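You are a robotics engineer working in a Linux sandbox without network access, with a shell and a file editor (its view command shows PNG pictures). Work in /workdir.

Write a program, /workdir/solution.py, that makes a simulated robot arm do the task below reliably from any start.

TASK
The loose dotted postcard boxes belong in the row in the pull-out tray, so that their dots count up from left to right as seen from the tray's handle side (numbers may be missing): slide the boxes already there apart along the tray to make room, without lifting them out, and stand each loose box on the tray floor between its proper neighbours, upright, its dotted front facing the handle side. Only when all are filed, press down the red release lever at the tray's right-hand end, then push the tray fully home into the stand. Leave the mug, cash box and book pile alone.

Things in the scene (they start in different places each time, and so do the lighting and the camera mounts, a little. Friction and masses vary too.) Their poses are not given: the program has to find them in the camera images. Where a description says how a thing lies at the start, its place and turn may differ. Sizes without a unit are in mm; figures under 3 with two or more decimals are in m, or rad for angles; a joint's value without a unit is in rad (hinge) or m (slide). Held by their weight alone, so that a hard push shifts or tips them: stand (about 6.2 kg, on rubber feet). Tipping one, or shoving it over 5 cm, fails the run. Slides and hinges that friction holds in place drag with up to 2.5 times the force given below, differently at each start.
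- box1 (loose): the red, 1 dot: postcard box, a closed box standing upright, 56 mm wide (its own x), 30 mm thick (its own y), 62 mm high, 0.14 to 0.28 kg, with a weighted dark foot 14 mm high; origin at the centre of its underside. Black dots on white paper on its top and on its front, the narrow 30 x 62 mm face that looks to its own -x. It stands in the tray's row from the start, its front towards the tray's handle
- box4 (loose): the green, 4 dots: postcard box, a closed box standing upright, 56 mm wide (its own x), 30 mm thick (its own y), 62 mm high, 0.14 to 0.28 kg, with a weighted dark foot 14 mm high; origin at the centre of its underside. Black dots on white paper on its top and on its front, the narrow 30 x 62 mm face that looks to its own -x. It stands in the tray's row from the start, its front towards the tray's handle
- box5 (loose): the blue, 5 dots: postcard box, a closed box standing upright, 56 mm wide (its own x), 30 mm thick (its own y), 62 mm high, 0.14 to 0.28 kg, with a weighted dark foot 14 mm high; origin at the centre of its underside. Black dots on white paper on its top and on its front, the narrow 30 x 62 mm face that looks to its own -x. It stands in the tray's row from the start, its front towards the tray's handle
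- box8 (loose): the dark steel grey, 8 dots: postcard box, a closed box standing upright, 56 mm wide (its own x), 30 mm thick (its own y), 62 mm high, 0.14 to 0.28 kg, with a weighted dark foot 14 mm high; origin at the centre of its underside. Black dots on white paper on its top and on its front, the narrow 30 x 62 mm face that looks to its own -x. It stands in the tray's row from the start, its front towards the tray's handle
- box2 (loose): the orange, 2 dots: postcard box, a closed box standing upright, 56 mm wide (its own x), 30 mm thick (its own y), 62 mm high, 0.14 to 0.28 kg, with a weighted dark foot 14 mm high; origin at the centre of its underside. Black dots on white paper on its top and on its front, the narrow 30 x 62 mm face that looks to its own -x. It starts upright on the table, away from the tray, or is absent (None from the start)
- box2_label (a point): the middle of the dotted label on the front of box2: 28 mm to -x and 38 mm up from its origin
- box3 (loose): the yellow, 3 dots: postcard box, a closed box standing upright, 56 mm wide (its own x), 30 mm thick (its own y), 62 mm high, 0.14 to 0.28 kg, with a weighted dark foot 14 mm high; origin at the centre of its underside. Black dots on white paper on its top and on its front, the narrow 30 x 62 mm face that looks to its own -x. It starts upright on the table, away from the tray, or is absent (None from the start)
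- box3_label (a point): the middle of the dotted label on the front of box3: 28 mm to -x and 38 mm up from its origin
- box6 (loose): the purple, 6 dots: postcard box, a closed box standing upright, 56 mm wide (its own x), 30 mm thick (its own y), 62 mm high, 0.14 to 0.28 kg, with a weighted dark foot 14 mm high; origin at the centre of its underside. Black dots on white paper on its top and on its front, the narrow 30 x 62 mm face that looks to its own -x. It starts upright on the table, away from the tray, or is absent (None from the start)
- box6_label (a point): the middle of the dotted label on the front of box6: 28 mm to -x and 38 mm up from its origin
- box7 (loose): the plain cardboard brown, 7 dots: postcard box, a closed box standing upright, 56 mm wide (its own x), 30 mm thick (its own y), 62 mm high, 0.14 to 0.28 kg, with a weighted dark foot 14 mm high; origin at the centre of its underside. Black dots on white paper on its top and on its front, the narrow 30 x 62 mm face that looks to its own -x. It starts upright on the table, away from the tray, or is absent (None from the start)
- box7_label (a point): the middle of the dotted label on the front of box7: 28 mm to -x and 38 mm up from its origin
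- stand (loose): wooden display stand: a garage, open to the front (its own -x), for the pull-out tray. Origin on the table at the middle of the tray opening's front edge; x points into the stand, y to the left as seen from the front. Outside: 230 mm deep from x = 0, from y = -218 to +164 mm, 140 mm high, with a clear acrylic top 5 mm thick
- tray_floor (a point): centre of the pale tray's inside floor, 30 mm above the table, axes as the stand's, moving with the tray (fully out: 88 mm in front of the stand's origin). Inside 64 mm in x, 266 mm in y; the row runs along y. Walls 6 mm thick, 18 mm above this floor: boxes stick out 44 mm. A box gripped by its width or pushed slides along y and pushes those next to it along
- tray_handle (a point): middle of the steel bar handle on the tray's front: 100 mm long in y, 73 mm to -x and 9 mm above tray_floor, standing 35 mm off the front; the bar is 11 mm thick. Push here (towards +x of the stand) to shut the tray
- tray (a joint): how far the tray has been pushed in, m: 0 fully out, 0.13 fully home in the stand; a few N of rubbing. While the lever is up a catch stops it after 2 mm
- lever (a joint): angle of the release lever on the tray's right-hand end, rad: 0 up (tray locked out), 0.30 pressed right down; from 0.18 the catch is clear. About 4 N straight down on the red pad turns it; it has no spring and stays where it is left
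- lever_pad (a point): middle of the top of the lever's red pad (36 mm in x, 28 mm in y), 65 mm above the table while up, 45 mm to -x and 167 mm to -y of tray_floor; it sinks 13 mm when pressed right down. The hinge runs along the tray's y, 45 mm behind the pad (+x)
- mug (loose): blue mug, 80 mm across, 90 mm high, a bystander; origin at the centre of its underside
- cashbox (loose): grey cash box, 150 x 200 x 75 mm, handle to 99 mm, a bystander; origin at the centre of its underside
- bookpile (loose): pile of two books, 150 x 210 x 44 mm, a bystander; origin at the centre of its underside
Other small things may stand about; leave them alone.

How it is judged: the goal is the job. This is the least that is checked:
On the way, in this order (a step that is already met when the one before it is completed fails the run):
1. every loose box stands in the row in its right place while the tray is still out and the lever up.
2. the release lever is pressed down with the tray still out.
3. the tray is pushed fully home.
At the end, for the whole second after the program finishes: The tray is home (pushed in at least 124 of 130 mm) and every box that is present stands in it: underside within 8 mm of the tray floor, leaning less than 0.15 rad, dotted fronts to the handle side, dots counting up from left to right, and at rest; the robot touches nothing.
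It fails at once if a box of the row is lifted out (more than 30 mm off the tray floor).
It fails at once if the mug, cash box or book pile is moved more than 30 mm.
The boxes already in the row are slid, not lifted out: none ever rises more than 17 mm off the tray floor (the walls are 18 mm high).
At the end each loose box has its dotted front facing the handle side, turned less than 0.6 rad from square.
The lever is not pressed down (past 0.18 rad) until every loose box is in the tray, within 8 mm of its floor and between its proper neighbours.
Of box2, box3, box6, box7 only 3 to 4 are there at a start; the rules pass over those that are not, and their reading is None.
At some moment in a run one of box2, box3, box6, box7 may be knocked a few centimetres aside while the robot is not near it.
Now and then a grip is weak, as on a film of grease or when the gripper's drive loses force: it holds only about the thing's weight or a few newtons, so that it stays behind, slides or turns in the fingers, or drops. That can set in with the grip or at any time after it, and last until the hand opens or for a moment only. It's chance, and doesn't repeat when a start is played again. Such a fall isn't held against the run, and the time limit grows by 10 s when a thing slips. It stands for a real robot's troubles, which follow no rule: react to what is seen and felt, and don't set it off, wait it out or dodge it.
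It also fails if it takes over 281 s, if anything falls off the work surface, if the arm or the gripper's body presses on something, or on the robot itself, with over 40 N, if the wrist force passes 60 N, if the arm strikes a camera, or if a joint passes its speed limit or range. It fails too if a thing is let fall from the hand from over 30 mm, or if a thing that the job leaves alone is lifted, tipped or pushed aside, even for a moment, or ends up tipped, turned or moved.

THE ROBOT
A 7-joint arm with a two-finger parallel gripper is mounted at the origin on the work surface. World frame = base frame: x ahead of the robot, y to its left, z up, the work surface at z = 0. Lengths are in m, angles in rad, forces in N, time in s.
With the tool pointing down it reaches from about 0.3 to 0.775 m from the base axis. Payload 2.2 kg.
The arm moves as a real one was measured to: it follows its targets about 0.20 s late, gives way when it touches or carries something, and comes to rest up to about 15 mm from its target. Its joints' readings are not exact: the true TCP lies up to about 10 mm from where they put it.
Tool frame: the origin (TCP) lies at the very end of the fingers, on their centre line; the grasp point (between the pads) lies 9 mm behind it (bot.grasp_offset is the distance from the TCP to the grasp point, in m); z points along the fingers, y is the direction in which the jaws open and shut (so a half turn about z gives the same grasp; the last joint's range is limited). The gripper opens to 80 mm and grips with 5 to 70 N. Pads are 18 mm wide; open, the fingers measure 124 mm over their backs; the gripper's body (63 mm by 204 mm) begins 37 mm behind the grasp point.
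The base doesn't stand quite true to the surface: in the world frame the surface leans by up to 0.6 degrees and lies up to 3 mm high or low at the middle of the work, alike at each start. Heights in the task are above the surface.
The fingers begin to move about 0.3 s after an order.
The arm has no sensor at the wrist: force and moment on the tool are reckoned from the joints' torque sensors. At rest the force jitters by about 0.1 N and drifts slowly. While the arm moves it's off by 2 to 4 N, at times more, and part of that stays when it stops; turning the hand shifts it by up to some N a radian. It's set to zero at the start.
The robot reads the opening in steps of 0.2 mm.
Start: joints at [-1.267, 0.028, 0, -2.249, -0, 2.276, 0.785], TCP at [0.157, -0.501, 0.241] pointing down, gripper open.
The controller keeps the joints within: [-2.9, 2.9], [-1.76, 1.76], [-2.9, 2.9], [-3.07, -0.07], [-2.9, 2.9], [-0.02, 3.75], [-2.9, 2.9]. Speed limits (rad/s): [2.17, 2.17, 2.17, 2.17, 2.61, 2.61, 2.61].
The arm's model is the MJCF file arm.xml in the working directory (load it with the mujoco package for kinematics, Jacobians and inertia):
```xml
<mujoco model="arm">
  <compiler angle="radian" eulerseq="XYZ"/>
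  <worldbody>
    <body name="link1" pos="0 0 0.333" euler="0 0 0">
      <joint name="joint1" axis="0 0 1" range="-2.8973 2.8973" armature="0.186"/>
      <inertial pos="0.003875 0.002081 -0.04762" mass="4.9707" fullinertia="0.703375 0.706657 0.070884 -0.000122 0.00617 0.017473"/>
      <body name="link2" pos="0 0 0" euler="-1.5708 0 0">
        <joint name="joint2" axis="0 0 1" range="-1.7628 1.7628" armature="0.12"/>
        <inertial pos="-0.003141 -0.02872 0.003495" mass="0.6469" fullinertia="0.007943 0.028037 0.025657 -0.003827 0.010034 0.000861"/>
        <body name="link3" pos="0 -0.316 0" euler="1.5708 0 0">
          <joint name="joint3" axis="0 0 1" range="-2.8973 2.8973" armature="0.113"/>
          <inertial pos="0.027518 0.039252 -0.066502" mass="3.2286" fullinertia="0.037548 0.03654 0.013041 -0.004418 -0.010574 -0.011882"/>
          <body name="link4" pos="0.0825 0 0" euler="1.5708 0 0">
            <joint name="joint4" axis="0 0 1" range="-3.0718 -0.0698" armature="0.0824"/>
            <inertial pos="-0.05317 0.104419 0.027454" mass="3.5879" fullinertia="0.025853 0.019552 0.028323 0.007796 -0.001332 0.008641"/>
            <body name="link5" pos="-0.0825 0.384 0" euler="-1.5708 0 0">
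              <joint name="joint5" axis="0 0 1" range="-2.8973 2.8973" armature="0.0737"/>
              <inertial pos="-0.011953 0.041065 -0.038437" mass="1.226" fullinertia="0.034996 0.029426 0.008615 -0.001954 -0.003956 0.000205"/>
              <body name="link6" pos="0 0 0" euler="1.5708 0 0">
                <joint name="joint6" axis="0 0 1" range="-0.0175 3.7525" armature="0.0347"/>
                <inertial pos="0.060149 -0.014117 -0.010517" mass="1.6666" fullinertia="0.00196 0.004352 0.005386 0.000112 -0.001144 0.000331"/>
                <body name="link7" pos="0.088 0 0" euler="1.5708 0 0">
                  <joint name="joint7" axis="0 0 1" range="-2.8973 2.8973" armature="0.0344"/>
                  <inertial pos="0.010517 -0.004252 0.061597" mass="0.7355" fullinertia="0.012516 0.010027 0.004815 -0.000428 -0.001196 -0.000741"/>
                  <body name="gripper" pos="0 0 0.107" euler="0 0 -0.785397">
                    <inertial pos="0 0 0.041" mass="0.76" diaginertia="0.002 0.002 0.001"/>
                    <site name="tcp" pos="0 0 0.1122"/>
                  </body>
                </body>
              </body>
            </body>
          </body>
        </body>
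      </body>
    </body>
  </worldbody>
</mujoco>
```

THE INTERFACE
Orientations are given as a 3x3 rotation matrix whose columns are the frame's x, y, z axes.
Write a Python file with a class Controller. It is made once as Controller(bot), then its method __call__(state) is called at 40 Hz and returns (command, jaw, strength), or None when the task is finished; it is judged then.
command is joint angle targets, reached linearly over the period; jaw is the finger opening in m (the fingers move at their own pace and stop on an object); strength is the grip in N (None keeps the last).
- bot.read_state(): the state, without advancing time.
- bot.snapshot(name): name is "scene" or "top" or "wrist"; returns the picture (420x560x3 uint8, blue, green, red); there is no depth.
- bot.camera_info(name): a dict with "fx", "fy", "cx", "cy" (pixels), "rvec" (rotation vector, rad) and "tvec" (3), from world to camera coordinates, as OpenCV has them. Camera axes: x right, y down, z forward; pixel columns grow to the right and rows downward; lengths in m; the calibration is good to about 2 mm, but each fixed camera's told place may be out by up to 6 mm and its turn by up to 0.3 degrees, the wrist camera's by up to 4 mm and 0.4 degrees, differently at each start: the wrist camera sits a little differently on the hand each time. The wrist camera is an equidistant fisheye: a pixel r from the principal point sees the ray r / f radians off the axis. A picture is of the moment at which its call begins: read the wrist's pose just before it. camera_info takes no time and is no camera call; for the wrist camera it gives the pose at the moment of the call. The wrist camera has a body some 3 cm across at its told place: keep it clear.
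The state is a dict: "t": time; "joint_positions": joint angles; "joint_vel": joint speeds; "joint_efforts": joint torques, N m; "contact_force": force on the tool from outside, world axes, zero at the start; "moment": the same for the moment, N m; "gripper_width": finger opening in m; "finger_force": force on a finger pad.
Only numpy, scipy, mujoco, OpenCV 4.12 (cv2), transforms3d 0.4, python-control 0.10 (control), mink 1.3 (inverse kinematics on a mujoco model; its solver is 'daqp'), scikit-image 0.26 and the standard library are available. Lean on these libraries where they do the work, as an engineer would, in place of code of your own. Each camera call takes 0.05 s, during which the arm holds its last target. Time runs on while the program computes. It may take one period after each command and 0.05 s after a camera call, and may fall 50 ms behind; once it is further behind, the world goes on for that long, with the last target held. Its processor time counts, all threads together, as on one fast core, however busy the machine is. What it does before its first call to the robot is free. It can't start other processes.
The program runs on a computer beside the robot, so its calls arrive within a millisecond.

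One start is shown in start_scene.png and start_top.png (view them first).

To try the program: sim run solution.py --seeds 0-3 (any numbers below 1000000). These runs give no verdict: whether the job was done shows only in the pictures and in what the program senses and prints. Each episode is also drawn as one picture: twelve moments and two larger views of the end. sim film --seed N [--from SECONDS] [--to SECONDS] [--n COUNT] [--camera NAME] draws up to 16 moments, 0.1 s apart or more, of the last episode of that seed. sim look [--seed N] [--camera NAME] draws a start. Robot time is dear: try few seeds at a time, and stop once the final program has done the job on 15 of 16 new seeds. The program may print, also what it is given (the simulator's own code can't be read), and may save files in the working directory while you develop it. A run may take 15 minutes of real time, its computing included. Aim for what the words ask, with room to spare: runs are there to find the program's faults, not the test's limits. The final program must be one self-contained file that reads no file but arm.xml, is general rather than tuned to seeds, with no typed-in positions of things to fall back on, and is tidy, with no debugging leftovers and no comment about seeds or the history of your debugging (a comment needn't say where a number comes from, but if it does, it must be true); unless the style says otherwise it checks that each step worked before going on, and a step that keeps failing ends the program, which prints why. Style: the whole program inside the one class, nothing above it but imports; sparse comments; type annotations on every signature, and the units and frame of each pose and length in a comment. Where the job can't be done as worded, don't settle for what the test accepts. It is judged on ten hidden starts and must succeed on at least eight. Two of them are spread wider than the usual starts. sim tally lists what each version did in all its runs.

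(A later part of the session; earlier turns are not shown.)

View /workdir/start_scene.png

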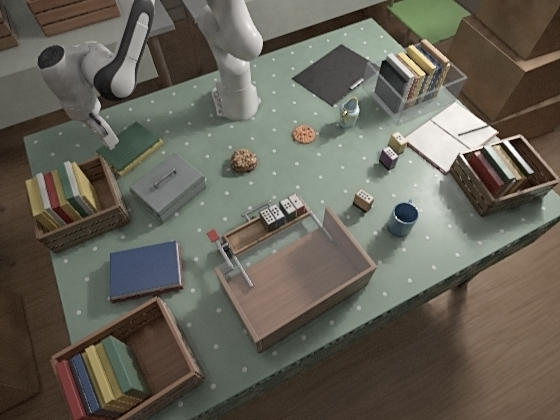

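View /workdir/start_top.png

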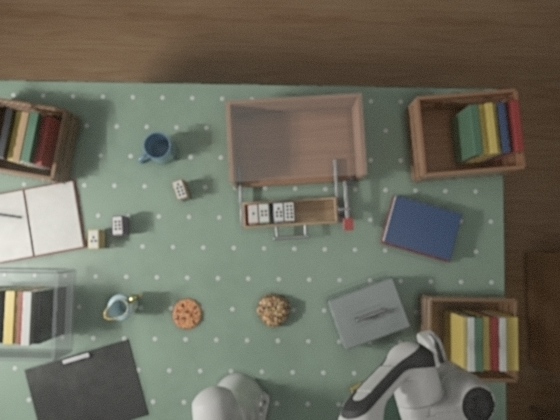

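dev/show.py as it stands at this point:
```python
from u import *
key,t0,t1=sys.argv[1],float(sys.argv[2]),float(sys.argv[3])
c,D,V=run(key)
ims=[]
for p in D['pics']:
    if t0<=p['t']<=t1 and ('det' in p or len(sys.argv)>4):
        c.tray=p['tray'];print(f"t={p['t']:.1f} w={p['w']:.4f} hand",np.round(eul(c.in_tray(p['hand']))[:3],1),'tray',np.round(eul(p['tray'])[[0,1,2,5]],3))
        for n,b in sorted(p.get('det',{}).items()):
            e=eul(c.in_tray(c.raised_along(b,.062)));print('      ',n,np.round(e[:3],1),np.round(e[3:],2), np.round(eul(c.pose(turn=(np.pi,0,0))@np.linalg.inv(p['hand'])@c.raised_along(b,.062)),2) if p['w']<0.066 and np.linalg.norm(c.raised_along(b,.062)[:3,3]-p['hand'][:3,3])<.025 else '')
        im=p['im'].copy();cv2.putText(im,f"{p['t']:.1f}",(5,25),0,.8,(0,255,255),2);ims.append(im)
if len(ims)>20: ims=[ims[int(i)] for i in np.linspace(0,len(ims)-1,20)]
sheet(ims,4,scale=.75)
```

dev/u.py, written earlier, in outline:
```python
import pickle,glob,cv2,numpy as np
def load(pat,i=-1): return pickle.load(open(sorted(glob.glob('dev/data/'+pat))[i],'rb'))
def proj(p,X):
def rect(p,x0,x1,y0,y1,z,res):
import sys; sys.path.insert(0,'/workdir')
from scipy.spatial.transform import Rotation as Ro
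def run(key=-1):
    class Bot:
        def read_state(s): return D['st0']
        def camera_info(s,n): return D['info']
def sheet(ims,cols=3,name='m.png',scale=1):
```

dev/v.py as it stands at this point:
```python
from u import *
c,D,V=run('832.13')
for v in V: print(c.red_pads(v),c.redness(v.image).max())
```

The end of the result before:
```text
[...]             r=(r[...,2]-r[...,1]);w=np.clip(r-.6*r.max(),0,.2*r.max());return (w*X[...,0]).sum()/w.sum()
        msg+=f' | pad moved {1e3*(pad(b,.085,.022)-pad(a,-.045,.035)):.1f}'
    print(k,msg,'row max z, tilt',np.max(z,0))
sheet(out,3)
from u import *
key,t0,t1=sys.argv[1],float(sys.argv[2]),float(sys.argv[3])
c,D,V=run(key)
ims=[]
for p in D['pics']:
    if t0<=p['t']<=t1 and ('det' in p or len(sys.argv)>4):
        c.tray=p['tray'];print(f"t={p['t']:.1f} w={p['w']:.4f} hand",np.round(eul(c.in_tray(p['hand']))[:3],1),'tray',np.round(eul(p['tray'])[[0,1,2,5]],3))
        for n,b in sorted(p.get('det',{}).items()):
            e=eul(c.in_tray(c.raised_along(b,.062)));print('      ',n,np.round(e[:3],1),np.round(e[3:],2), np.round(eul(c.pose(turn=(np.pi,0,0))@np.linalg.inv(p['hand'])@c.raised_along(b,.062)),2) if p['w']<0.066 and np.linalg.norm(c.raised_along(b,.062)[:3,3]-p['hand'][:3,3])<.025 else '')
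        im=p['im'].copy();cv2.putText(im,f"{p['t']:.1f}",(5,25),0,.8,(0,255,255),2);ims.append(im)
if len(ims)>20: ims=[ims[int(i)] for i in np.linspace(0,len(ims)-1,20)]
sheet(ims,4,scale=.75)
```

```bash
cd /workdir && sed -n 296,326p solution.py; cat dev/forces.py dev/plot.py; python dev/show.py 832.13 0 20
```

View /workdir/m.png

```text
        return True

    def travel(self, target: np.ndarray) -> Generator:
        """Goes to a tool pose above the things on the table, rising first if need be."""
        if self.goal[2, 3] < self.TRAVEL - 0.005:
            yield from self.move(self.at_height(self.goal, self.TRAVEL), limit=35)
        if not (yield from self.move(target, 0.3)):
            raise self.Failure("the arm ran into something")

    def push(self, direction: np.ndarray, distance: float, speed: float, limit: float,
             stop: Callable[[], bool] | None = None) -> Generator[None, None, float]:
        """Drives along a world direction until the TCP has gone distance (m) or meets limit (N).

        The hand rides up if what it pushes along is pressed on to the floor. Returns the distance gone.
        """
        start, origin, rest, trim = self.goal, self.hand[:3, 3].copy(), self.force.copy(), self.trim
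        lead = gone = pace = rise = 0.0
        while gone < distance - 0.0005 and (rest - self.force) @ direction < limit and lead - gone < 0.035:
            pace = min(speed, pace + 0.15 * self.DT, 0.006 + 2.5 * (distance - gone))
            lead += pace * self.DT
            if abs(direction[2]) < 0.5:
                rise += 0.001 * self.DT * max(0.0, self.force[2] - rest[2] - 2)
            self.goal = self.pose(direction * lead + (0, 0, rise)) @ start
            yield
            gone = float((self.hand[:3, 3] - origin) @ direction)
            if stop and stop():
                break
        self.relax(trim)
        return gone

    def set_jaw(self, opening: float) -> Generator:
from u import *
import matplotlib; matplotlib.use('Agg'); import matplotlib.pyplot as P
from scipy.ndimage import uniform_filter1d as uf
keys=[int(k) if k[0]=='-' else k for k in sys.argv[1:]]
f,A=P.subplots(len(keys),1,figsize=(18,3*len(keys)),squeeze=False)
for a,k in zip(A[:,0],keys):
    c,D,V=run(k);L=D['log'];t=[l['t'] for l in L]
    a.plot(t,uf(np.array([l['contact_force'] for l in L]),6,0),lw=.7);a.plot(t,[l['hand'][2,3]*100 for l in L],'k',lw=.5);a.plot(t,[l['finger_force']/5 for l in L],'m',lw=.5)
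    for tt,x in D['said']: a.text(tt,-24,x[:22],rotation=90,fontsize=8)
    a.set_ylim(-25,25);a.grid();a.set_title(str(k),fontsize=8)
P.tight_layout();P.savefig('m2.png',dpi=95)
from u import *
import matplotlib; matplotlib.use('Agg'); import matplotlib.pyplot as P
key,t0,t1=sys.argv[1],float(sys.argv[2]),float(sys.argv[3])
c,D,V=run(key);L=[l for l in D['log'] if t0<=l['t']<=t1];t=[l['t'] for l in L]
f,A=P.subplots(6,1,figsize=(17,12),sharex=True)
H=np.array([c.in_tray(l['hand']) for l in L]);G=np.array([c.in_tray(c.kinematics(l['ref'])) for l in L])
A[0].plot(t,H[:,:3,3]*1e3);A[1].plot(t,(G-H)[:,:3,3]*1e3);A[1].set_ylim(-12,12)
A[2].plot(t,Ro.from_matrix(G[:,:3,:3]@H[:,:3,:3].transpose(0,2,1)).as_rotvec());A[2].set_ylim(-.04,.04)
A[3].plot(t,[l['contact_force'] for l in L],lw=.6);A[4].plot(t,[[l['gripper_width']*1e3,l['finger_force']] for l in L]);A[5].plot(t,[l['trim'] for l in L])
for a in A:a.grid()
P.tight_layout();P.savefig('m2.png',dpi=90)
t=1.9 w=0.0800 hand [ 448.5 -217.2  298.5] tray [0. 0. 0. 0.]
       1 [518.2 -78.6  86.1] [ 0.    0.   -0.07] 
       4 [ 515.7 -111.    90.7] [ 0.    0.   -0.07] 
       5 [ 513.4 -144.2   88.9] [ 0.    0.   -0.07] 
       8 [ 511.  -175.8   94.2] [ 0.    0.   -0.07] 
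t=3.2 w=0.0800 hand [498.   -0.4 298.9] tray [0. 0. 0. 0.]
       1 [519.1 -80.3  91.4] [ 0.    0.   -0.08] 
       2 [505.3 249.8  52.3] [ 0.    0.   -0.39] 
       4 [ 517.  -110.4   94.1] [ 0.    0.   -0.08] 
       5 [ 514.3 -146.1   90.8] [ 0.    0.   -0.08] 
       6 [634.3 332.9  52.7] [0.  0.  0.5] 
       7 [388.3 382.3  53.5] [ 0.    0.   -0.24] 
       8 [ 512.4 -174.9   95.1] [ 0.    0.   -0.08] 
t=4.6 w=0.0800 hand [448.8 216.3 299. ] tray [0. 0. 0. 0.]
       2 [507.4 247.9  58.8] [ 0.   0.  -0.4] 
       6 [634.9 330.3  61.9] [0.   0.   0.49] 
       7 [388.  386.3  51.9] [ 0.    0.   -0.23] 
t=5.8 w=0.0800 hand [329.1 373.9 298.9] tray [0. 0. 0. 0.]
       2 [508.4 248.5  61.8] [ 0.   0.  -0.4] 
       6 [635.3 331.2  65.2] [0.   0.   0.48] 
       7 [390.9 384.5  57.5] [ 0.    0.   -0.23] 
t=7.9 w=0.0800 hand [459.4 386.2 299.8] tray [0. 0. 0. 0.]
       2 [506.3 247.3  60.1] [ 0.    0.   -0.41] 
       6 [633.8 329.6  62.6] [0.   0.   0.48] 
       7 [387.5 382.9  54.1] [ 0.    0.   -0.24] 
t=9.1 w=0.0800 hand [562.5 205.7 298.6] tray [0. 0. 0. 0.]
       2 [504.5 247.4  55.1] [ 0.   0.  -0.4] 
       6 [632.8 329.7  59.1] [0.   0.   0.49] 
       7 [382.5 386.8  46.4] [ 0.    0.   -0.23] 
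t=10.6 w=0.0800 hand [596.2 -59.2 298.8] tray [0. 0. 0. 0.]
       1 [515.7 -80.2  86.3] [ 0.    0.   -0.08] 
       2 [503.6 249.2  50.3] [ 0.    0.   -0.39] 
       4 [ 514.9 -110.7   90.6] [ 0.    0.   -0.07] 
       5 [ 511.3 -145.4   88.4] [ 0.    0.   -0.08] 
       8 [ 510.  -175.5   91.5] [ 0.    0.   -0.08]
```

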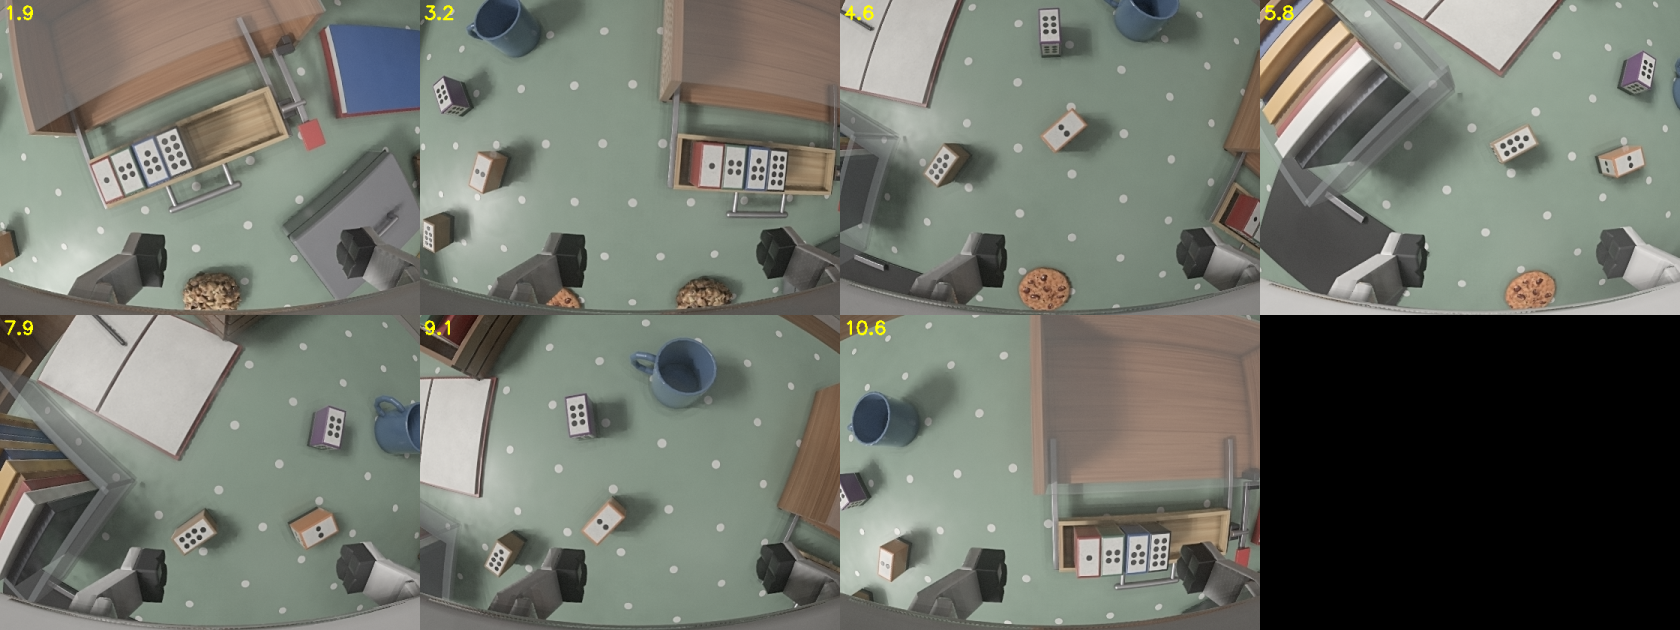

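```bash
cd /workdir && cat > dev/v.py <<'EOF'
from u import *
for f in sorted(glob.glob('dev/data/r_*'))[3:]:
    k=f[-10:-4]
    c,D,V=run(k)
    t0=[t for t,x in D['said']][0]
    P=[(p,v) for p,v in zip(D['pics'],V) if p['hand'][2,3]>.28 and p['t']<=t0]
    if k=='832.13': c.tray=c.pose((.512,-.16,.03),(0,0,-.075))
    out=[]
    for p,v in P:
        cam=c.in_tray(v.hand@c.mount);r=c.redness(v.image)
        for lev in (.12,.16,.2,.25,.3,.36):
            cs,_=cv2.findContours((r>lev).astype('u1'),cv2.RETR_EXTERNAL,cv2.CHAIN_APPROX_SIMPLE)
            for ct in cs:
                rays=c.rays(ct[:,0].astype(float))@cam[:3,:3].T
                flat=(cam[:3,3]+rays*(c.PAD[2]-cam[2,3])/rays[:,2:])[:,:2].astype('f4')
                a=cv2.contourArea(flat)
                if .0006<a<.0016:
                    (x,y),(w,h),_=cv2.minAreaRect(flat)
                    if abs(x+.045)<.035 and -.36<y<0: out.append(f'{p["t"]:.0f}/{lev}:({x*1e3:.0f},{y*1e3:.0f}) {min(w,h)*1e3:.0f}x{max(w,h)*1e3:.0f} {a/w/h:.2f}')
    print(k,' '.join(out))
EOF
python dev/v.py; python dev/show.py 034.98 0 14 > /dev/null; python - <<'EOF'
import sys; sys.path.insert(0,'dev')
from u import *
c,D,V=run('034.98'); print(D['said'])
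t=[t for t,x in D['said'] if 'met' in x][0]
for l in D['log']:
    if t-.6<l['t']<t+.1: print(round(l['t'],3),np.round(l['hand'][:3,3]*1e3,1),np.round(l['contact_force'],1),l['finger_force'],l['gripper_width'])
EOF
```

View /workdir/m.png

```text
262.68 2/0.12:(-44,-170) 31x39 0.91 2/0.16:(-44,-170) 30x38 0.90 2/0.2:(-44,-170) 28x36 0.91 2/0.25:(-44,-171) 25x33 0.93 3/0.12:(-43,-168) 34x37 0.92 3/0.16:(-43,-168) 32x36 0.91 3/0.2:(-43,-168) 31x35 0.91 3/0.25:(-43,-168) 29x33 0.90 3/0.3:(-44,-167) 25x28 0.86
272.90 2/0.12:(-47,-170) 30x39 0.89 2/0.16:(-47,-170) 29x38 0.89 2/0.2:(-47,-171) 27x37 0.92 2/0.25:(-48,-171) 25x34 0.93 2/0.3:(-48,-171) 23x31 0.92 3/0.12:(-45,-169) 32x38 0.92 3/0.16:(-45,-169) 31x37 0.92 3/0.2:(-45,-169) 29x36 0.91 3/0.25:(-45,-169) 27x33 0.92
278.12 2/0.12:(-45,-171) 31x39 0.88 2/0.16:(-45,-172) 29x39 0.88 2/0.2:(-45,-172) 27x38 0.88 2/0.25:(-46,-172) 25x34 0.93 3/0.12:(-43,-171) 34x38 0.90 3/0.16:(-44,-171) 32x37 0.91 3/0.2:(-44,-171) 31x36 0.90 3/0.25:(-44,-171) 29x35 0.91 3/0.3:(-44,-171) 25x32 0.91
308.23 2/0.12:(-46,-172) 32x39 0.90 2/0.16:(-46,-172) 31x37 0.89 2/0.2:(-46,-172) 29x36 0.90 2/0.25:(-46,-172) 25x33 0.92 3/0.12:(-45,-169) 32x38 0.91 3/0.16:(-45,-169) 30x37 0.92 3/0.2:(-45,-169) 29x35 0.92 3/0.25:(-46,-170) 27x33 0.92 3/0.3:(-46,-170) 23x30 0.90
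559.84 2/0.12:(-43,-169) 31x39 0.90 2/0.16:(-43,-169) 30x38 0.89 2/0.2:(-43,-169) 30x37 0.86 2/0.25:(-44,-170) 25x34 0.94 2/0.3:(-44,-170) 23x31 0.93 3/0.12:(-41,-167) 34x37 0.88 3/0.16:(-41,-167) 32x37 0.92 3/0.2:(-42,-167) 30x36 0.90 3/0.25:(-42,-167) 28x33 0.92 3/0.3:(-42,-167) 25x31 0.93 11/0.12:(-43,-167) 31x38 0.92 11/0.16:(-43,-167) 30x37 0.92 11/0.2:(-43,-167) 29x36 0.90 11/0.25:(-43,-168) 27x34 0.91 11/0.25:(-17,-308) 26x128 0.45 11/0.3:(-43,-168) 24x31 0.91 11/0.3:(-17,-309) 13x123 0.55
575.29 2/0.12:(-45,-168) 31x38 0.91 2/0.16:(-45,-168) 30x37 0.91 2/0.16:(-38,-311) 131x196 0.05 2/0.2:(-45,-168) 29x35 0.91 2/0.25:(-45,-169) 27x34 0.91 2/0.3:(-45,-169) 24x31 0.91
871.63 2/0.12:(-44,-168) 32x38 0.91 2/0.16:(-44,-168) 30x37 0.91 2/0.16:(-36,-310) 131x196 0.05 2/0.2:(-44,-168) 29x36 0.91 2/0.25:(-44,-169) 27x34 0.91 2/0.3:(-44,-168) 24x31 0.91
896.01 2/0.12:(-43,-169) 31x38 0.90 2/0.16:(-43,-169) 30x38 0.89 2/0.2:(-43,-169) 29x37 0.86 2/0.25:(-44,-170) 25x34 0.94 2/0.3:(-44,-170) 23x31 0.93 3/0.12:(-41,-167) 34x37 0.88 3/0.16:(-42,-167) 32x37 0.92 3/0.2:(-42,-167) 30x36 0.90 3/0.25:(-42,-167) 28x33 0.92 3/0.3:(-42,-167) 25x31 0.93 10/0.12:(-43,-167) 31x38 0.91 10/0.16:(-43,-167) 30x37 0.92 10/0.2:(-43,-167) 29x36 0.90 10/0.25:(-43,-168) 27x34 0.91 10/0.25:(-18,-308) 26x128 0.45 10/0.3:(-43,-168) 24x31 0.91 10/0.3:(-17,-309) 12x122 0.56
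042.56 2/0.12:(-43,-169) 31x39 0.90 2/0.16:(-43,-169) 30x38 0.89 2/0.2:(-43,-169) 30x37 0.86 2/0.25:(-44,-170) 25x34 0.94 2/0.3:(-44,-170) 23x31 0.93 3/0.12:(-41,-167) 34x37 0.88 3/0.16:(-42,-167) 32x37 0.92 3/0.2:(-42,-167) 30x36 0.90 3/0.25:(-42,-167) 28x33 0.92 3/0.3:(-42,-167) 25x31 0.93 11/0.12:(-43,-167) 31x38 0.91 11/0.16:(-43,-167) 30x37 0.92 11/0.2:(-43,-167) 29x36 0.91 11/0.25:(-43,-167) 27x34 0.91 11/0.25:(-18,-308) 26x128 0.45 11/0.3:(-44,-168) 24x31 0.91 11/0.3:(-17,-308) 12x122 0.57
382.60 2/0.12:(-46,-170) 31x39 0.91 2/0.16:(-46,-170) 28x38 0.91 2/0.2:(-46,-170) 27x36 0.92 2/0.25:(-46,-170) 24x32 0.93 3/0.12:(-45,-168) 35x38 0.91 3/0.16:(-44,-169) 34x37 0.90 3/0.2:(-45,-168) 32x36 0.91 3/0.25:(-45,-169) 30x34 0.91 3/0.3:(-45,-169) 26x31 0.89
390.14 2/0.12:(-46,-170) 30x38 0.91 2/0.12:(-33,-287) 15x134 0.58 2/0.16:(-46,-170) 29x37 0.91 2/0.16:(-33,-287) 15x133 0.51 2/0.2:(-47,-170) 27x35 0.94 2/0.2:(-33,-286) 11x130 0.54 2/0.25:(-47,-170) 25x33 0.94 2/0.3:(-46,-170) 22x30 0.92 3/0.12:(-44,-169) 35x38 0.89 3/0.16:(-44,-169) 33x37 0.90 3/0.2:(-44,-169) 31x36 0.89 3/0.25:(-44,-169) 28x34 0.90 3/0.3:(-44,-170) 24x32 0.87
425.77 2/0.12:(-45,-171) 29x38 0.92 2/0.16:(-45,-171) 28x37 0.91 2/0.2:(-46,-171) 26x35 0.91 2/0.25:(-46,-171) 24x32 0.93 3/0.12:(-44,-168) 33x38 0.89 3/0.16:(-44,-168) 32x37 0.90 3/0.2:(-44,-168) 30x34 0.91 3/0.25:(-45,-168) 27x30 0.90
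428.26 2/0.12:(-48,-170) 31x38 0.88 2/0.12:(-45,-241) 14x135 0.55 2/0.16:(-48,-170) 30x37 0.86 2/0.16:(-45,-241) 12x133 0.52 2/0.2:(-48,-171) 27x36 0.91 2/0.2:(-44,-240) 7x129 0.77 2/0.25:(-48,-171) 25x33 0.92 3/0.12:(-70,-198) 16x73 0.52 3/0.12:(-45,-170) 35x38 0.89 3/0.16:(-46,-170) 33x37 0.89 3/0.2:(-46,-170) 32x36 0.89 3/0.25:(-46,-170) 29x33 0.90 3/0.3:(-46,-171) 24x31 0.89
661.25 2/0.12:(-46,-171) 32x38 0.91 2/0.12:(-17,-259) 21x134 0.51 2/0.16:(-46,-171) 31x37 0.90 2/0.16:(-17,-259) 19x133 0.50 2/0.2:(-46,-171) 29x36 0.92 2/0.2:(-17,-259) 10x130 0.83 2/0.25:(-46,-172) 27x34 0.93 2/0.25:(-17,-259) 6x125 0.77 2/0.3:(-46,-172) 24x32 0.91 10/0.12:(-46,-169) 34x40 0.89 10/0.16:(-47,-169) 33x38 0.89 10/0.2:(-47,-168) 31x38 0.91 10/0.25:(-46,-169) 29x36 0.90 10/0.3:(-47,-169) 26x32 0.89
679.38 2/0.3:(-36,-177) 37x55 0.51
690.50 2/0.3:(-46,-173) 27x32 0.74
726.37 2/0.12:(-51,-168) 32x39 0.92 2/0.12:(-34,-192) 10x134 0.48 2/0.16:(-52,-168) 31x38 0.92 2/0.2:(-52,-168) 30x36 0.92 2/0.25:(-52,-168) 28x35 0.92 2/0.3:(-52,-168) 25x32 0.92 3/0.12:(-59,-159) 20x66 0.66 3/0.16:(-59,-159) 20x63 0.65 3/0.2:(-59,-160) 18x60 0.69 3/0.25:(-60,-160) 18x56 0.64
832.13 2/0.12:(-44,-194) 31x38 0.91 2/0.12:(-23,-301) 108x214 0.07 2/0.16:(-44,-194) 29x37 0.92 2/0.16:(-23,-301) 105x213 0.05 2/0.2:(-45,-194) 28x35 0.92 2/0.25:(-45,-194) 24x31 0.92 11/0.12:(-44,-192) 35x38 0.76 11/0.16:(-43,-192) 33x37 0.75 11/0.2:(-43,-192) 32x33 0.76 11/0.25:(-43,-193) 28x31 0.73
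972.14 2/0.12:(-42,-168) 32x38 0.91 2/0.12:(-52,-266) 111x228 0.05 2/0.16:(-42,-168) 30x36 0.92 2/0.2:(-42,-168) 28x35 0.92 2/0.25:(-43,-168) 25x33 0.92
992.37 2/0.12:(-46,-168) 32x39 0.92 2/0.12:(-28,-192) 10x134 0.48 2/0.16:(-46,-168) 31x38 0.92 2/0.2:(-46,-168) 30x36 0.92 2/0.25:(-46,-169) 28x35 0.92 2/0.3:(-46,-169) 25x32 0.92 3/0.12:(-53,-159) 20x66 0.66 3/0.16:(-53,-159) 20x63 0.65 3/0.2:(-53,-160) 18x60 0.69 3/0.25:(-54,-160) 18x56 0.64
034.98 2/0.12:(-46,-170) 30x38 0.93 2/0.12:(-73,-252) 14x134 0.61 2/0.16:(-46,-170) 29x37 0.90 2/0.16:(-73,-252) 12x132 0.57 2/0.2:(-46,-170) 28x35 0.92 2/0.2:(-72,-251) 7x128 0.80 2/0.25:(-46,-170) 25x33 0.94 3/0.12:(-44,-169) 35x37 0.91 3/0.16:(-45,-169) 33x36 0.90 3/0.2:(-45,-169) 31x36 0.92 3/0.25:(-45,-169) 29x33 0.91 3/0.3:(-45,-168) 26x32 0.88
[(9.0, 'loose boxes: [2, 3, 6, 7]'), (9.0, 'sliding box 4 by -78 mm'), (19.4833, 'sliding box 1 by +64 mm'), (28.85, 'filing box 2'), (35.0333, 'box 2 slipped or stuck'), (37.125, 'filing box 2'), (52.875, 'filing box 3'), (57.05, 'the hand met something on its way to box 3'), (58.425, 'filing box 3'), (60.5, 'the hand met something on its way to box 3'), (61.925, 'filing box 3'), (78.5833, 'sliding box 5 by +77 mm'), (89.575, 'sliding box 8 by -7 mm'), (101.4917, 'filing box 6'), (119.1417, 'filing box 7'), (135.6583, 'pressing the lever'), (140.0833, 'the pad sank 13 mm'), (140.0833, 'shutting the tray'), (148.7833, 'the tray is 131 mm in'), (150.6083, 'done')]
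56.45 [603.7 356.   77.8] [-1.8  1.7 -1. ] 0.0 0.077928
56.475 [603.6 356.   77.7] [-1.3  1.6 -1. ] 0.0 0.077928
56.5 [603.5 355.9  77.6] [-1.4  1.3 -0.5] 0.0 0.077928
56.525 [603.5 355.9  77.6] [-1.4  1.4 -0.7] 0.0 0.077928
56.55 [603.5 355.9  77.6] [-1.8  1.6 -0.7] 0.0 0.077928
56.575 [603.4 355.9  77.4] [-1.7  1.6 -0.7] 0.0 0.077928
56.6 [603.4 355.9  77.2] [-2.   1.4 -0.8] 0.0 0.077928
56.625 [603.4 355.9  76.7] [-1.6  1.3  0. ] 0.0 0.077928
56.65 [603.4 355.9  76.2] [-1.6  1.   0.3] 0.0 0.077928
56.675 [603.3 355.9  75.4] [-1.7  0.9  0.7] 0.0 0.077928
56.7 [603.4 355.8  74.6] [-2.5  0.3 -0.4] 0.0 0.077928
56.725 [603.3 355.8  73.5] [-1.4 -0.3  0. ] 0.0 0.077928
56.75 [603.4 355.9  72.4] [-1.4 -1.1  0.5] 0.0 0.077928
56.775 [603.4 356.   71.2] [-1.4  0.2 -0.1] 0.0 0.077928
56.8 [603.6 356.   69.9] [-2.5 -0.9  0.2] 0.0 0.077928
56.825 [603.7 356.1  68.5] [-2.1 -0.3 -0. ] 0.0 0.077928
56.85 [603.8 356.2  67.1] [-4.  -1.5  3.6] 1.6407942762009498 0.077928
56.875 [604.2 356.4  66.1] [-5.7 -1.1 10.2] 4.4613775695324875 0.077928
56.9 [604.8 357.   66. ] [-4.   0.4  6.5] 2.4305603736138437 0.077928
56.925 [605.2 357.4  65.9] [-3.   0.1  5.7] 1.8594472904806025 0.077928
56.95 [605.5 357.7  65.8] [-3.  -0.   6.4] 1.8595138484670315 0.077928
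56.975 [605.7 357.9  65.7] [-3.2 -0.2  7.1] 2.268399068416329 0.077928
57.0 [605.8 358.1  65.4] [-3.3 -0.5  8.1] 2.8217338834656402 0.077928
57.025 [606.  358.2  65.3] [-3.7 -0.7  9.2] 3.2946768529836845 0.077928
57.05 [606.1 358.3  65.2] [-3.2 -1.2 10.1] 3.4507991182545084 0.077928
57.075 [606.2 358.4  65.1] [-3.2 -1.2 10.9] 3.5057081426657533 0.077928
57.1 [606.3 358.4  65. ] [-4.1 -1.1 11.1] 3.7462823497116915 0.077928
57.125 [606.4 358.5  65. ] [-4.3 -1.2 12.4] 4.081190158067329 0.077928
```

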